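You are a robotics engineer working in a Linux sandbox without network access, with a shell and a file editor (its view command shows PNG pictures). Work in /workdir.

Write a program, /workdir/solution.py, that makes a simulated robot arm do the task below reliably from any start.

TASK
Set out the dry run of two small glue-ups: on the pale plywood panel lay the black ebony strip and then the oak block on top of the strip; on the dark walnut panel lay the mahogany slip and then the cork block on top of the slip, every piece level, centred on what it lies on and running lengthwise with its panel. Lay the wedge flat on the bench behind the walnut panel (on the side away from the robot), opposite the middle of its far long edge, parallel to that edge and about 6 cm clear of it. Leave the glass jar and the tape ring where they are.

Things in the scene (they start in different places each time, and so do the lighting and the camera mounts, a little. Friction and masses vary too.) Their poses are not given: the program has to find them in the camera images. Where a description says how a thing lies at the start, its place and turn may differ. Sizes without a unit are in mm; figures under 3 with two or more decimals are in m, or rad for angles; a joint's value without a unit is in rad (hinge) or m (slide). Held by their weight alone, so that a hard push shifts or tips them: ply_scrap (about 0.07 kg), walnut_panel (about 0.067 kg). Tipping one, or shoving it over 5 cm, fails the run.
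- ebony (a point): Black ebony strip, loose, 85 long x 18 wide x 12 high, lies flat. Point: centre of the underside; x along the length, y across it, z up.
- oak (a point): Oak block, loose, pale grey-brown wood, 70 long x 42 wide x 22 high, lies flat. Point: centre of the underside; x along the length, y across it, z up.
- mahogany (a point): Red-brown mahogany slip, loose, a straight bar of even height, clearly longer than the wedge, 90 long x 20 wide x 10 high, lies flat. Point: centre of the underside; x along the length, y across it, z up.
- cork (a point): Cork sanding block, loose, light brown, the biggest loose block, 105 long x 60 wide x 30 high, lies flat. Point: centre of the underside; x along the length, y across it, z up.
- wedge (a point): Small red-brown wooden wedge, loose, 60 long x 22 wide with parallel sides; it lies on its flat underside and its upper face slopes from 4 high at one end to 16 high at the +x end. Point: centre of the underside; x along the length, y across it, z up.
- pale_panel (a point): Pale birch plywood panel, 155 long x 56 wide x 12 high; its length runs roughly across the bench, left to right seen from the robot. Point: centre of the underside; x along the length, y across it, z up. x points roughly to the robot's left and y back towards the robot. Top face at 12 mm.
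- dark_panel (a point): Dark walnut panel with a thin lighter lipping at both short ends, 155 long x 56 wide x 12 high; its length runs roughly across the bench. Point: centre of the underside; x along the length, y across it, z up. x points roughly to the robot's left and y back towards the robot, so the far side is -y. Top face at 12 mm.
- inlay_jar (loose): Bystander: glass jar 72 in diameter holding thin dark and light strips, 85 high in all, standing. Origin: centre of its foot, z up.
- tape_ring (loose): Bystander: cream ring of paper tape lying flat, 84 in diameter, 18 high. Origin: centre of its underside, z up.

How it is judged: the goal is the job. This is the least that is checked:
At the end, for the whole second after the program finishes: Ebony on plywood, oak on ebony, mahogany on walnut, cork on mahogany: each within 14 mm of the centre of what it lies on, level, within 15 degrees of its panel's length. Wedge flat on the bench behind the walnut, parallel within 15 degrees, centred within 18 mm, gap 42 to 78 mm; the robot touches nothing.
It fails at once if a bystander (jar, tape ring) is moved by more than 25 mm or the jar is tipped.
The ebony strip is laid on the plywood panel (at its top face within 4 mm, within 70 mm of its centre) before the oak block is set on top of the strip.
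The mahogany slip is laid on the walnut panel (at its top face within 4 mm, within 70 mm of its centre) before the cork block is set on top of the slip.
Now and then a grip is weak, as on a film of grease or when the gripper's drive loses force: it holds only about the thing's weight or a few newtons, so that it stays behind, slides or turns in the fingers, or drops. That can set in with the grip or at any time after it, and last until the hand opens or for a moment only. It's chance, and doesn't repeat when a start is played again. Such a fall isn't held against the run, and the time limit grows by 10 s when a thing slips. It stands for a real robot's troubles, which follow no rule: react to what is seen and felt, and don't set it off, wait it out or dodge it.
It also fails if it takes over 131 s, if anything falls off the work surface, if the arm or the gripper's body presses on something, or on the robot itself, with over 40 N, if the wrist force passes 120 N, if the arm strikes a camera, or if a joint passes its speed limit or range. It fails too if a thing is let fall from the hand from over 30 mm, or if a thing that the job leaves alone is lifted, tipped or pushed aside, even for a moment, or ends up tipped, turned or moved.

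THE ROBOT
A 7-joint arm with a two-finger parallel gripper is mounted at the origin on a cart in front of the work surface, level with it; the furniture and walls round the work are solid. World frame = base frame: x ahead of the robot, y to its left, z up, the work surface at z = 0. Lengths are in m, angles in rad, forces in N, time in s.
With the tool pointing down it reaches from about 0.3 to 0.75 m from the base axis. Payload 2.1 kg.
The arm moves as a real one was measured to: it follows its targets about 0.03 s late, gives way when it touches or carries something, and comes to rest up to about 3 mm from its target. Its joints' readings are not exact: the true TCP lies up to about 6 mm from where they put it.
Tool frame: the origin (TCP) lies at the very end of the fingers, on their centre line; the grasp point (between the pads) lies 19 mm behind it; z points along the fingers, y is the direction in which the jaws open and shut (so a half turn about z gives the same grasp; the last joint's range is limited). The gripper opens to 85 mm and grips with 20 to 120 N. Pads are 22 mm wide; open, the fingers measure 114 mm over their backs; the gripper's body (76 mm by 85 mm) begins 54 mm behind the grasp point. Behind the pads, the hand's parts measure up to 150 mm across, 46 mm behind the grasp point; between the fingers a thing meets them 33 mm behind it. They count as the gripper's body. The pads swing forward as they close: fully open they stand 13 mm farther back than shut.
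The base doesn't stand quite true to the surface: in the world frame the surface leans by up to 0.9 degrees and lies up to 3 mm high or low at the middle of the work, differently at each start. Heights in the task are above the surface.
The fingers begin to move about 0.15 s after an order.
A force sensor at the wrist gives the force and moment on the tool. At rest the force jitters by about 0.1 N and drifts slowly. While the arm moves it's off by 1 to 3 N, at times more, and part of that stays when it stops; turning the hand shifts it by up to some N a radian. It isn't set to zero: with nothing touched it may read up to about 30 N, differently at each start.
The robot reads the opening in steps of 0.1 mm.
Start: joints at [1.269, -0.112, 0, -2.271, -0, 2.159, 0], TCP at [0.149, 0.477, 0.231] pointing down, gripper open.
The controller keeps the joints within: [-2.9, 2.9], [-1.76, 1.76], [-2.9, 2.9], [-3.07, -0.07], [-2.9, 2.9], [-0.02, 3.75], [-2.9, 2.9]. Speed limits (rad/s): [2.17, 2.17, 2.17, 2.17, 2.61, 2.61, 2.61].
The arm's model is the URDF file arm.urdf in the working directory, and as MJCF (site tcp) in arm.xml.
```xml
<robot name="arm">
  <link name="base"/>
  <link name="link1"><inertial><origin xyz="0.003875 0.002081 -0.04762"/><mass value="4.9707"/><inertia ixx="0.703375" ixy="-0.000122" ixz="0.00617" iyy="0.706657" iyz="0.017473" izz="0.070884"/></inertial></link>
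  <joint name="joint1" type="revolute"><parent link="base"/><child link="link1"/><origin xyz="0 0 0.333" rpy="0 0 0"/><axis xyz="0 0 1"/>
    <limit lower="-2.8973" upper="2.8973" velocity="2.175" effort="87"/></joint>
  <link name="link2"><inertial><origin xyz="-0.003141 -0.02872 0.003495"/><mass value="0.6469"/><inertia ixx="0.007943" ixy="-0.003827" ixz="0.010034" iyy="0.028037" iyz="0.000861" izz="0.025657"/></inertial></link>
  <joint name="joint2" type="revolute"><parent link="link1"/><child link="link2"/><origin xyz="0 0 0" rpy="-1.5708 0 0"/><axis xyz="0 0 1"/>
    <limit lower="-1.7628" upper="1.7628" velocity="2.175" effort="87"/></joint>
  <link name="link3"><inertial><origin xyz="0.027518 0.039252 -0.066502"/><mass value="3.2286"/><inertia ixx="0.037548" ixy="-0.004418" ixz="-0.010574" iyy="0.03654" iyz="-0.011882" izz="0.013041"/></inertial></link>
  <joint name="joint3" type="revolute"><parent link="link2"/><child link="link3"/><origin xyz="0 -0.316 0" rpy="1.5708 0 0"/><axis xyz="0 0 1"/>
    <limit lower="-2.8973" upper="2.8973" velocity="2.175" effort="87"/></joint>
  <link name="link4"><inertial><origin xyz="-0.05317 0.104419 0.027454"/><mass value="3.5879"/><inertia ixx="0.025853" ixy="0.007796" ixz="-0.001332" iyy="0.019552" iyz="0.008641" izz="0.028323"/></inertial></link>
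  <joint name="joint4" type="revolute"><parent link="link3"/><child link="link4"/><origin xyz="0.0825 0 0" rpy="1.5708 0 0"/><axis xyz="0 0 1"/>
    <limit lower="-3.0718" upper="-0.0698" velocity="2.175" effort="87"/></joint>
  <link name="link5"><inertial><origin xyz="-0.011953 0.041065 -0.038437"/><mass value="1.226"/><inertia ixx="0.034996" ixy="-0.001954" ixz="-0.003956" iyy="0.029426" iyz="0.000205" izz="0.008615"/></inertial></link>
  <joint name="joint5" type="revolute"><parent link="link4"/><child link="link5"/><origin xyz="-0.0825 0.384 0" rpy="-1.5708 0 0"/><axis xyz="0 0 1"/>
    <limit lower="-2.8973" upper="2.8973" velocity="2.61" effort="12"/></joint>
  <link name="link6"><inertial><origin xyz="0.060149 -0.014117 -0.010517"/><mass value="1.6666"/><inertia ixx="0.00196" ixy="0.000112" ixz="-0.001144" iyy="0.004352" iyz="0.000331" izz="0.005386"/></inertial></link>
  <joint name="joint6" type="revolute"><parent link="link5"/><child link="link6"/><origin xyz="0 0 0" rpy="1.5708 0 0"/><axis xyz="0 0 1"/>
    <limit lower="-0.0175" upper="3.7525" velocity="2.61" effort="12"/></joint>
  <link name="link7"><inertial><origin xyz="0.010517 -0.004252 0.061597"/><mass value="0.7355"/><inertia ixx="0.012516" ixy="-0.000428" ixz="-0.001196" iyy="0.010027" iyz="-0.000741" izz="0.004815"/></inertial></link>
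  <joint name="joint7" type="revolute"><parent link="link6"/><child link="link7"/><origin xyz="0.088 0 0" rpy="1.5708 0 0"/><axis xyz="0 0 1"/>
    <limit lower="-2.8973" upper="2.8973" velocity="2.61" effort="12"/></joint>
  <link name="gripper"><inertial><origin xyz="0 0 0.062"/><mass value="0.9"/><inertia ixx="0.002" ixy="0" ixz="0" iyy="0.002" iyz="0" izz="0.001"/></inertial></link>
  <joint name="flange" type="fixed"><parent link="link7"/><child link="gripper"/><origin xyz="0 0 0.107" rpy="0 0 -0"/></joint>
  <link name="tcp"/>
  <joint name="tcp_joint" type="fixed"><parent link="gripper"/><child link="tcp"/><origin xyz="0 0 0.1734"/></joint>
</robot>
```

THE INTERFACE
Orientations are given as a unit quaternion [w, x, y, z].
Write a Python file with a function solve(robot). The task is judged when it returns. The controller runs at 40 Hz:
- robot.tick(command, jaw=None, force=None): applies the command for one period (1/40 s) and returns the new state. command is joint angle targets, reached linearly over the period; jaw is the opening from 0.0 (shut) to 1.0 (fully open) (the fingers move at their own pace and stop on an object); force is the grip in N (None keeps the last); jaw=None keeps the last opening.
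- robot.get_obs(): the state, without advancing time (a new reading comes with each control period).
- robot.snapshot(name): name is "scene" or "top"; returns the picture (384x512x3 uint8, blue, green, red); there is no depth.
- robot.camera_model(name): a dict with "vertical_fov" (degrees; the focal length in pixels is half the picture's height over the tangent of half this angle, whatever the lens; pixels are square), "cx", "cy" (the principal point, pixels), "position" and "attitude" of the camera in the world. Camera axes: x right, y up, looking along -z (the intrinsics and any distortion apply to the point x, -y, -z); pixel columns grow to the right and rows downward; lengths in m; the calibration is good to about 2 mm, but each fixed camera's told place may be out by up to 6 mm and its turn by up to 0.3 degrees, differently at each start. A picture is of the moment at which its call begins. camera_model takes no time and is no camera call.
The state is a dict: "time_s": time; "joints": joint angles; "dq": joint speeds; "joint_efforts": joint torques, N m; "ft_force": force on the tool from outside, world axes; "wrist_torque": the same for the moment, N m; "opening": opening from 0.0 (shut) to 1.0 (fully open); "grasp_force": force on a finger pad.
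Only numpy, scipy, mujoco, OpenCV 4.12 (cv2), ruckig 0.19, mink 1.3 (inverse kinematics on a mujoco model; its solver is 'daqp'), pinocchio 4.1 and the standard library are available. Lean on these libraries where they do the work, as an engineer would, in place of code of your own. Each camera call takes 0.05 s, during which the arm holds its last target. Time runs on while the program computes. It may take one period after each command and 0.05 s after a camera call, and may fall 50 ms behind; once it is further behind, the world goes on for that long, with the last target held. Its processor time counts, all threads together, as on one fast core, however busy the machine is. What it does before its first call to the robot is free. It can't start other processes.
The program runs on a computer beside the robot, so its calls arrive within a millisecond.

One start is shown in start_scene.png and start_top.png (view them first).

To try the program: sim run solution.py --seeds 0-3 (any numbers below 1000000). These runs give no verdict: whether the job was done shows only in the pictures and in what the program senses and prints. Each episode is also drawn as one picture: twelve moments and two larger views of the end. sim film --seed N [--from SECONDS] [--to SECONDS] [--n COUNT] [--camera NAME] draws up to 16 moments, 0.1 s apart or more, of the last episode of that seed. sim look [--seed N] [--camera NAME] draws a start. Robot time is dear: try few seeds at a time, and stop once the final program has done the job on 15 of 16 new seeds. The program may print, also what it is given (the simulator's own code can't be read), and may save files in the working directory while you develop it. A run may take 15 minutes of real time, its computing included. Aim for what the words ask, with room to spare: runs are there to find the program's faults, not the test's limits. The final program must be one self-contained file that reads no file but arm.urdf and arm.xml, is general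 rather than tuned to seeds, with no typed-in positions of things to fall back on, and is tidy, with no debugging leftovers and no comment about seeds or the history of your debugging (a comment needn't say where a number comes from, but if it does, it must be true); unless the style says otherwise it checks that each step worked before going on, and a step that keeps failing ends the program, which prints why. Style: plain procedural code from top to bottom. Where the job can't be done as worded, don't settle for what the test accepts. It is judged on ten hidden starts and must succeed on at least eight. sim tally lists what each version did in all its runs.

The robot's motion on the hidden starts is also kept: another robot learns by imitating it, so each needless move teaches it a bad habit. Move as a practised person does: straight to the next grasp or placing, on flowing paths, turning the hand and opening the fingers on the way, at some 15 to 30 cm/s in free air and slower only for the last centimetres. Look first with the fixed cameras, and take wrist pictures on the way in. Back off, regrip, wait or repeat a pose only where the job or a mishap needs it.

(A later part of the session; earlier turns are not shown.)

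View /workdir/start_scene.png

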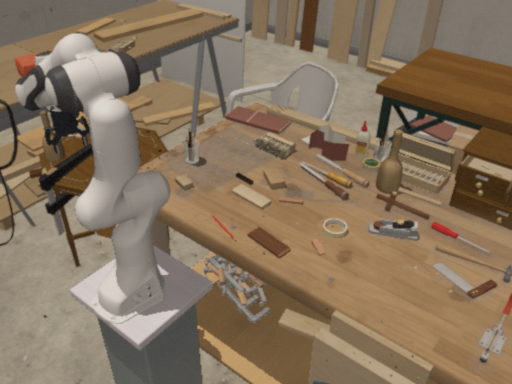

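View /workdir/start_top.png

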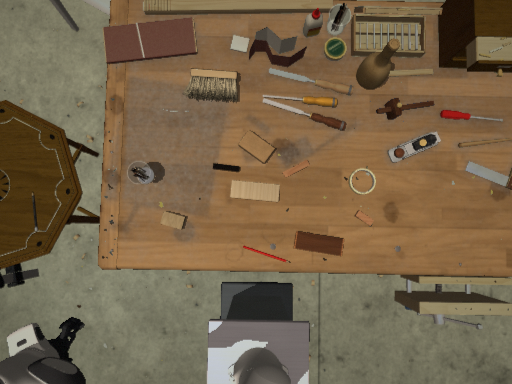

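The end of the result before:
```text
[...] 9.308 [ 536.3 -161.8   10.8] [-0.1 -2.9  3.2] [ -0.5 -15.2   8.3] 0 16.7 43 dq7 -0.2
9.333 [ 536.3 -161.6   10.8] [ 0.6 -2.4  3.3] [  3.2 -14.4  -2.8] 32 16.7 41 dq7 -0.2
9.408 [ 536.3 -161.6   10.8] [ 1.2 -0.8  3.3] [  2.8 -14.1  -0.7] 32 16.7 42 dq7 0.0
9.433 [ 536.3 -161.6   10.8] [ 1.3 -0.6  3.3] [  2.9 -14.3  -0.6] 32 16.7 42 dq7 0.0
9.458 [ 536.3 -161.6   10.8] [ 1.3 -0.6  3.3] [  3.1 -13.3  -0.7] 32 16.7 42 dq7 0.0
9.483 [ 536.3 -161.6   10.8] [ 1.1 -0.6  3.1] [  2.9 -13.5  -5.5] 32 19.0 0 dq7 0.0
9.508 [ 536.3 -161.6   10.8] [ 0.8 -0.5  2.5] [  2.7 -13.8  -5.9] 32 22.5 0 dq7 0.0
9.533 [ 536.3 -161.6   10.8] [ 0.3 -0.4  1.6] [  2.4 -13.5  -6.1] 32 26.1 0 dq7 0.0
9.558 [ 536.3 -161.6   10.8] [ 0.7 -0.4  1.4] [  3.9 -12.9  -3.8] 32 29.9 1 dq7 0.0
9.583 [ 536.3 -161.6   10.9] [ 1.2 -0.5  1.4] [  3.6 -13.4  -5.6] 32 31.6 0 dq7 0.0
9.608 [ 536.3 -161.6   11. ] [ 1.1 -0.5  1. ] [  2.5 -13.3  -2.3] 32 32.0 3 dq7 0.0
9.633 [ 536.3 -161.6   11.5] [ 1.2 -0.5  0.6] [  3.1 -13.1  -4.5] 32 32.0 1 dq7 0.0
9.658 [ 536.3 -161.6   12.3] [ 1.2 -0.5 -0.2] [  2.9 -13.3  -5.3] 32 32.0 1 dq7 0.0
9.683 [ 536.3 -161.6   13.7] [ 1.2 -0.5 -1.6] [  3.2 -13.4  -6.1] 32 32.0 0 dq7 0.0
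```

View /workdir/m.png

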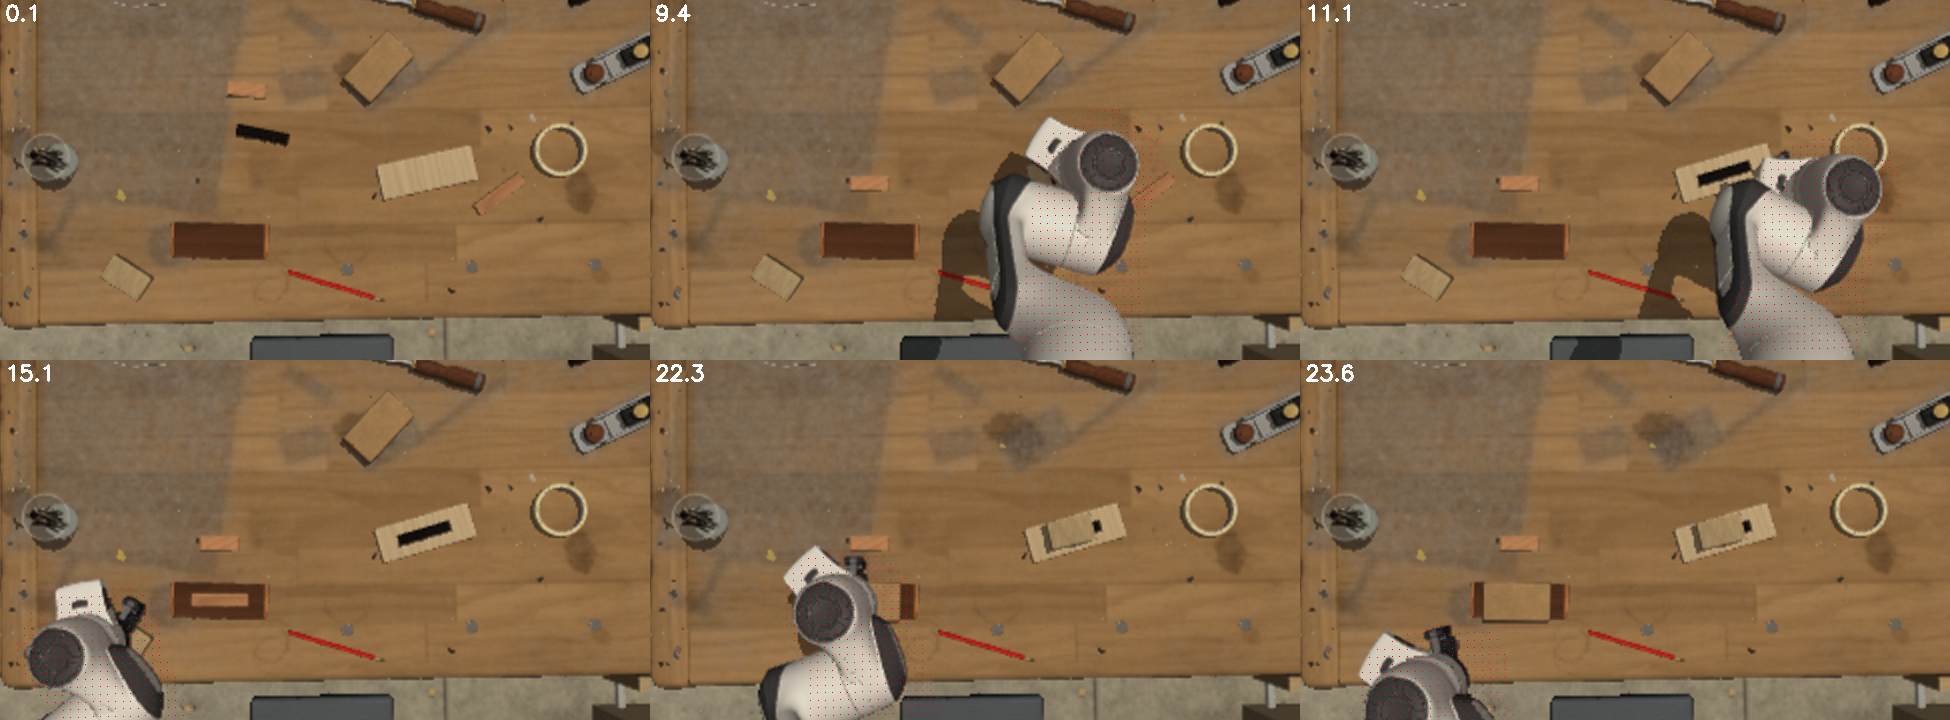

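```bash
cd /workdir; cat > ident.py <<'E'
import sys,pickle,numpy as np,mujoco,solution as S
from scipy.optimize import least_squares
log,pics,cam=pickle.load(open(f'data/run_{sys.argv[1]}.pk','rb'))
t=np.array([o['time_s'] for c,j,o in log]);C=np.array([c for c,j,o in log]);Q=np.array([o['joints'] for c,j,o in log]);V=np.array([o['dq'] for c,j,o in log]);T=np.array([o['joint_efforts'] for c,j,o in log])
F=np.array([o['ft_force'] for c,j,o in log])
m=S.MODEL;d=mujoco.MjData(m)
A=np.gradient(V,t,axis=0);G=[];I=[]
for q,v,a in zip(Q,V,A):
    d.qpos=q;d.qvel=v;mujoco.mj_forward(m,d);r=np.zeros(7);mujoco.mj_mulM(m,d,r,a);I.append(r);G.append(d.qfrc_bias.copy())
I=np.array(I);G=np.array(G)
ok=(np.abs(np.gradient(t)-.025)<1e-4)&(np.array([S.tcp_of(q)[2] for q in Q])>.028)
for j in range(7):
  best=[]
  for lag in np.arange(0,.06,.004):
    c=np.interp(t-lag,t,C[:,j]);cv=np.gradient(c,t)
    X=np.c_[c-Q[:,j],cv,-V[:,j],np.tanh(V[:,j]/.02),np.ones(len(t))][ok]
    for nm,y in(('M',I[ok,j]),('T',(T-G)[ok,j])):
        w=np.linalg.lstsq(X,y,rcond=None)[0];best.append((nm,np.std(X@w-y).round(3),y.std().round(2),lag.round(3),w.round(2)))
  for nm in 'MT': print(j,min([b for b in best if b[0]==nm],key=lambda b:b[1]))
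# direct: tracking error explained by desired inertial torque
E
python3 ident.py 61111
```

```text
0 ('M', np.float64(0.641), np.float64(2.48), np.float64(0.008), array([ 5.4052e+02,  2.9900e+00,  1.5540e+01, -9.2000e-01, -3.2000e-01]))
0 ('T', np.float64(0.622), np.float64(2.47), np.float64(0.008), array([ 5.5077e+02,  1.6000e+00,  1.5100e+01, -6.0000e-01,  4.0000e-02]))
1 ('M', np.float64(1.146), np.float64(2.59), np.float64(0.048), array([411.72,  19.65,  15.3 ,  -0.77,   0.88]))
1 ('T', np.float64(0.932), np.float64(2.71), np.float64(0.052), array([ 4.4922e+02,  2.2830e+01,  1.6820e+01, -4.0000e-02,  6.8000e-01]))
2 ('M', np.float64(1.317), np.float64(1.94), np.float64(0.0), array([ 1.18470000e+02,  1.20478064e+08,  6.04100000e+01,  5.71000000e+00,
       -8.00000000e-02]))
2 ('T', np.float64(1.308), np.float64(2.13), np.float64(0.0), array([1.83890000e+02, 9.94554798e+07, 6.96800000e+01, 6.50000000e+00,
       2.30000000e-01]))
3 ('M', np.float64(1.193), np.float64(1.44), np.float64(0.008), array([168.68,   0.57,   6.07,  -0.44,  -0.33]))
3 ('T', np.float64(1.142), np.float64(1.45), np.float64(0.056), array([ 2.0592e+02, -3.9200e+00, -5.8900e+00,  3.0000e-02,  1.3000e-01]))
4 ('M', np.float64(0.093), np.float64(0.1), np.float64(0.052), array([-3.71000e+00, -3.74466e+03, -1.06000e+00, -7.00000e-02,
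       -0.00000e+00]))
4 ('T', np.float64(0.149), np.float64(0.18), np.float64(0.0), array([-2.64100e+01,  1.32304e+03,  2.76600e+01,  1.13000e+00,
       -2.00000e-02]))
5 ('M', np.float64(0.075), np.float64(0.09), np.float64(0.016), array([ 3.53, -0.59, -0.43,  0.01,  0.02]))
5 ('T', np.float64(0.143), np.float64(0.28), np.float64(0.036), array([ 3.45, -0.34, -0.42,  0.23, -0.18]))
6 ('M', np.float64(0.05), np.float64(0.09), np.float64(0.0), array([8.22, 0.62, 0.83, 0.  , 0.01]))
6 ('T', np.float64(0.058), np.float64(0.12), np.float64(0.0), array([1.33e+01, 3.00e-01, 7.50e-01, 1.40e-01, 1.00e-02]))
```

```bash
cd /workdir; cat > ident.py <<'E'
import sys,pickle,numpy as np,mujoco,solution as S
from scipy.optimize import least_squares
np.set_printoptions(suppress=True,precision=3,linewidth=150)
log,pics,cam=pickle.load(open(f'data/run_{sys.argv[1]}.pk','rb'))
t=np.array([o['time_s'] for c,j,o in log]);C=np.array([c for c,j,o in log]);Q=np.array([o['joints'] for c,j,o in log]);V=np.array([o['dq'] for c,j,o in log])
m=S.MODEL;d=mujoco.MjData(m);M=[]
for q in Q:
    d.qpos=q;mujoco.mj_forward(m,d);r=np.zeros((7,7))
    for i in range(7): mujoco.mj_mulM(m,d,r[i],np.eye(7)[i])
    M.append(r)
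M=np.array(M);z=np.array([S.tcp_of(q)[2] for q in Q])
st=[i for i in range(3,len(t)-24,6) if z[i:i+20].min()>.02 and np.abs(np.diff(t[i-2:i+21])-.025).max()<1e-4]
st=np.array(st);print(len(st))
def sim(p):
    K,Tl,Fr,B,dl=np.exp(p[:7]),p[7:14],p[14:21],p[21:28],p[28]
    q=Q[st].copy();v=V[st].copy();out=[];n=10;h=.025/n
    for k in range(20):
        Mk=M[st+k]
        for s in range(n):
            x=st+k+(s+.5)/n-dl/.025;i=np.floor(x).astype(int);f=(x-i)[:,None];c=C[i]*(1-f)+C[i+1]*f
            damp=K*Tl+Fr/np.sqrt(v*v+.01**2)
            v=np.linalg.solve(Mk+h*damp[:,:,None]*np.eye(7),(np.einsum('nij,nj->ni',Mk,v)+h*(K*(c-q)+B))[...,None])[...,0];q=q+h*v
        out.append(q-Q[st+k+1])
    return np.array(out)*1000
p0=np.r_[np.log([550,550,550,500,250,150,50]),[.03]*7,[.3]*7,[0]*7,0.002]
r=least_squares(lambda p:sim(p).ravel(),p0,x_scale=np.r_[[.2]*7,[.005]*7,[.2]*14,.003],max_nfev=25,bounds=(np.r_[[0]*7,[0]*14,[-9]*7,-.01],np.inf))
p=r.x;print('K',np.exp(p[:7]),'\nT',p[7:14],'\nF',p[14:21],'\nB',p[21:28],p[28],'\nres mrad',sim(p).std((0,1)))
E
python3 ident.py 61111
```

```text
69
K [  562.082   531.43   2738.288  1279.995   220.407 24076.11     72.312] 
T [0.02  0.024 2.166 0.03  0.016 0.039 0.013] 
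F [  0.634   1.192 130.627   2.052  13.293  38.543   0.016] 
B [-0.322  0.719 14.908 -1.264 -0.558 84.981  0.069] 0.013757350579028578 
res mrad [1.272 2.133 2.13  3.062 0.531 5.32  3.515]
```

```bash
cd /workdir; cat > plot.py <<'E'
import sys,pickle,numpy as np,cv2,solution as S
log,pics,cam=pickle.load(open(f'data/run_{sys.argv[1]}.pk','rb'))
t=np.array([o['time_s'] for c,j,o in log]);C=np.array([c for c,j,o in log]);Q=np.array([o['joints'] for c,j,o in log]);V=np.array([o['dq'] for c,j,o in log])
im=np.full((1400,1800,3),255,np.uint8)
t0,t1=float(sys.argv[2]),float(sys.argv[3])
def pl(row,y,sc,col): cv2.polylines(im,[np.int32(np.c_[(t-t0)/(t1-t0)*1800,100+200*row-y*sc])],False,col,1,cv2.LINE_AA)
for j in range(7):
    pl(j,t*0,1,(200,200,200));pl(j,np.interp(t-.03,t,C[:,j])-Q[:,j],6000,(0,0,255));pl(j,np.gradient(C[:,j],t),80,(255,0,0));pl(j,V[:,j],80,(0,160,0))
cv2.imwrite('m.png',im)
E
python3 plot.py 61111 0 14
```

View /workdir/m.png

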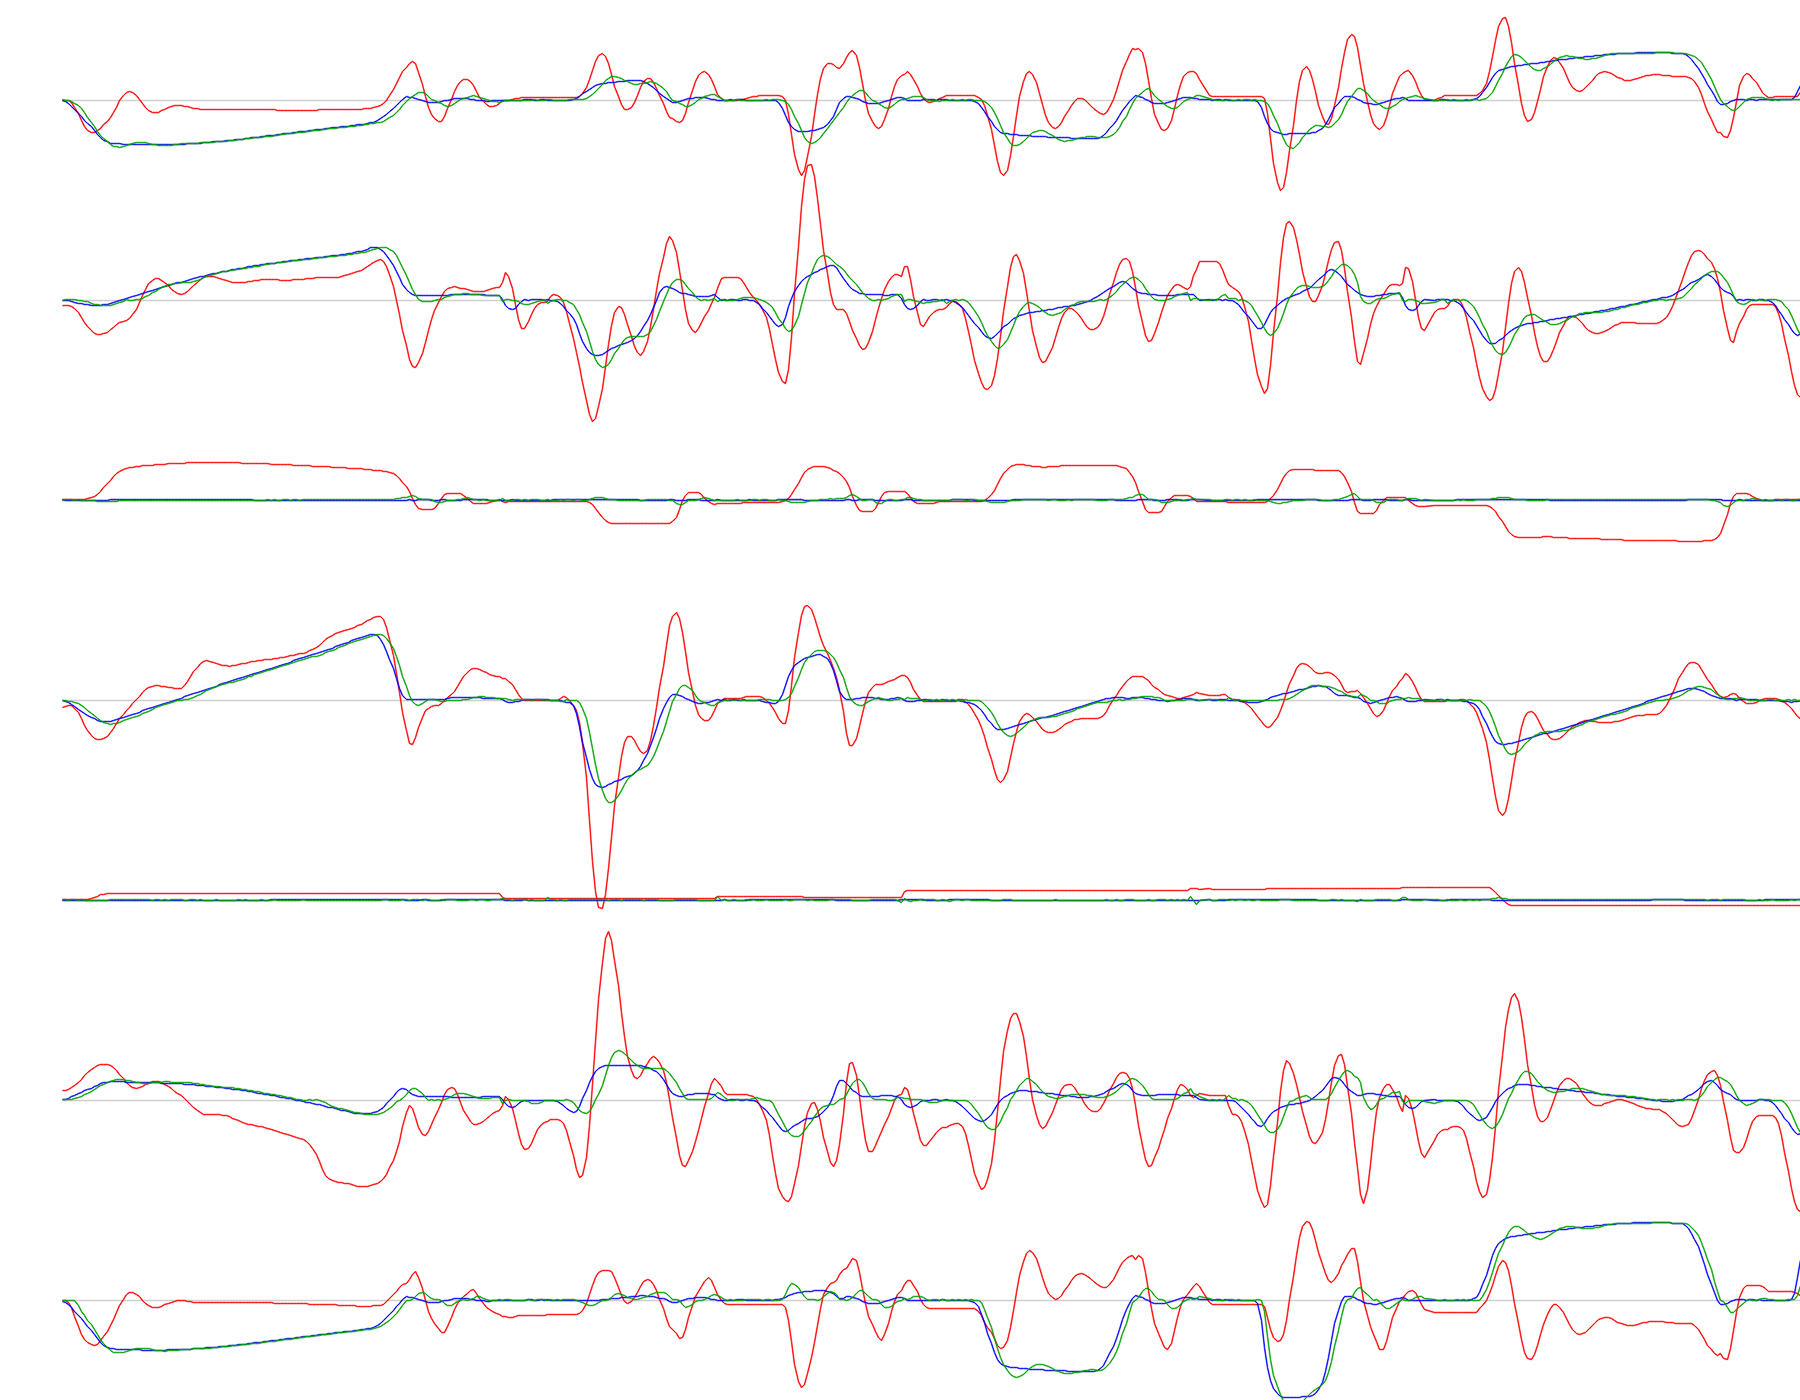

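```bash
cd /workdir; python3 - <<'E'
s=open('ident.py').read()
s=s.replace("M=[]","M=[];J=[];Co=[]").replace("    M.append(r)","    M.append(r);a=np.zeros((6,7));mujoco.mj_jacBody(m,d,a[:3],a[3:],m.body('gripper').id);J.append(a)")
s=s[:s.index('def sim')]+'''J=np.array(J);JP=np.einsum('nki,nkj->nij',J[:,:3],J[:,:3]);JR=np.einsum('nki,nkj->nij',J[:,3:],J[:,3:])
def sim(p):
    e=np.exp(p);K=JP*e[0]+JR*e[1]+np.diag(e[2:9]);D=JP*e[9]+JR*e[10]+np.diag(e[11:18]);Fr=e[18:25];dl=p[25]*.01;B=p[26:33]
    q=Q[st].copy();v=V[st].copy();out=[];n=8;h=.025/n
    for k in range(20):
        Mk=M[st+k]
        for s in range(n):
            x=st+k+(s+.5)/n-dl/.025;i=np.floor(x).astype(int);f=(x-i)[:,None];c=C[i]*(1-f)+C[i+1]*f
            damp=D[st+k]+(Fr/np.sqrt(v*v+.01**2))[:,:,None]*np.eye(7)
            v=np.linalg.solve(Mk+h*damp,(np.einsum('nij,nj->ni',Mk,v)+h*(np.einsum('nij,nj->ni',K[st+k],c-q)+B))[...,None])[...,0];q=q+h*v
        out.append(q-Q[st+k+1])
    return np.array(out)*1000
p0=np.r_[np.log([750,15,40,30,50,25,35,25,10,37,2,4,6,5,5,3,2,1]+[.5]*7),0,[0]*7]
print(sim(p0).std((0,1)))
r=least_squares(lambda p:np.r_[sim(p).ravel(),3*(p-p0)],p0,max_nfev=25)
p=r.x;e=np.exp(p);print('K',e[:9],'\\nD',e[9:18],'\\nF',e[18:25],'\\nB',p[25:],'\\nres mrad',sim(p).std((0,1)))
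'''
open('ident.py','w').write(s)
E
python3 ident.py 61111
```

```text
69
[19.135 25.941  2.846 32.608  0.896 21.067 62.321]
K [1276.756   71.067   94.927  154.855  114.336   74.916  135.708   46.969   24.187] 
D [25.061  0.994  4.18   6.152  3.378  4.947  2.972  1.936  1.121] 
F [0.529 0.833 0.618 0.335 0.964 0.245 0.135] 
B [-0.278 -0.283  0.403 -0.199  0.012  0.002  0.268  0.103] 
res mrad [0.531 0.445 0.247 0.412 0.375 0.8   0.467]
```

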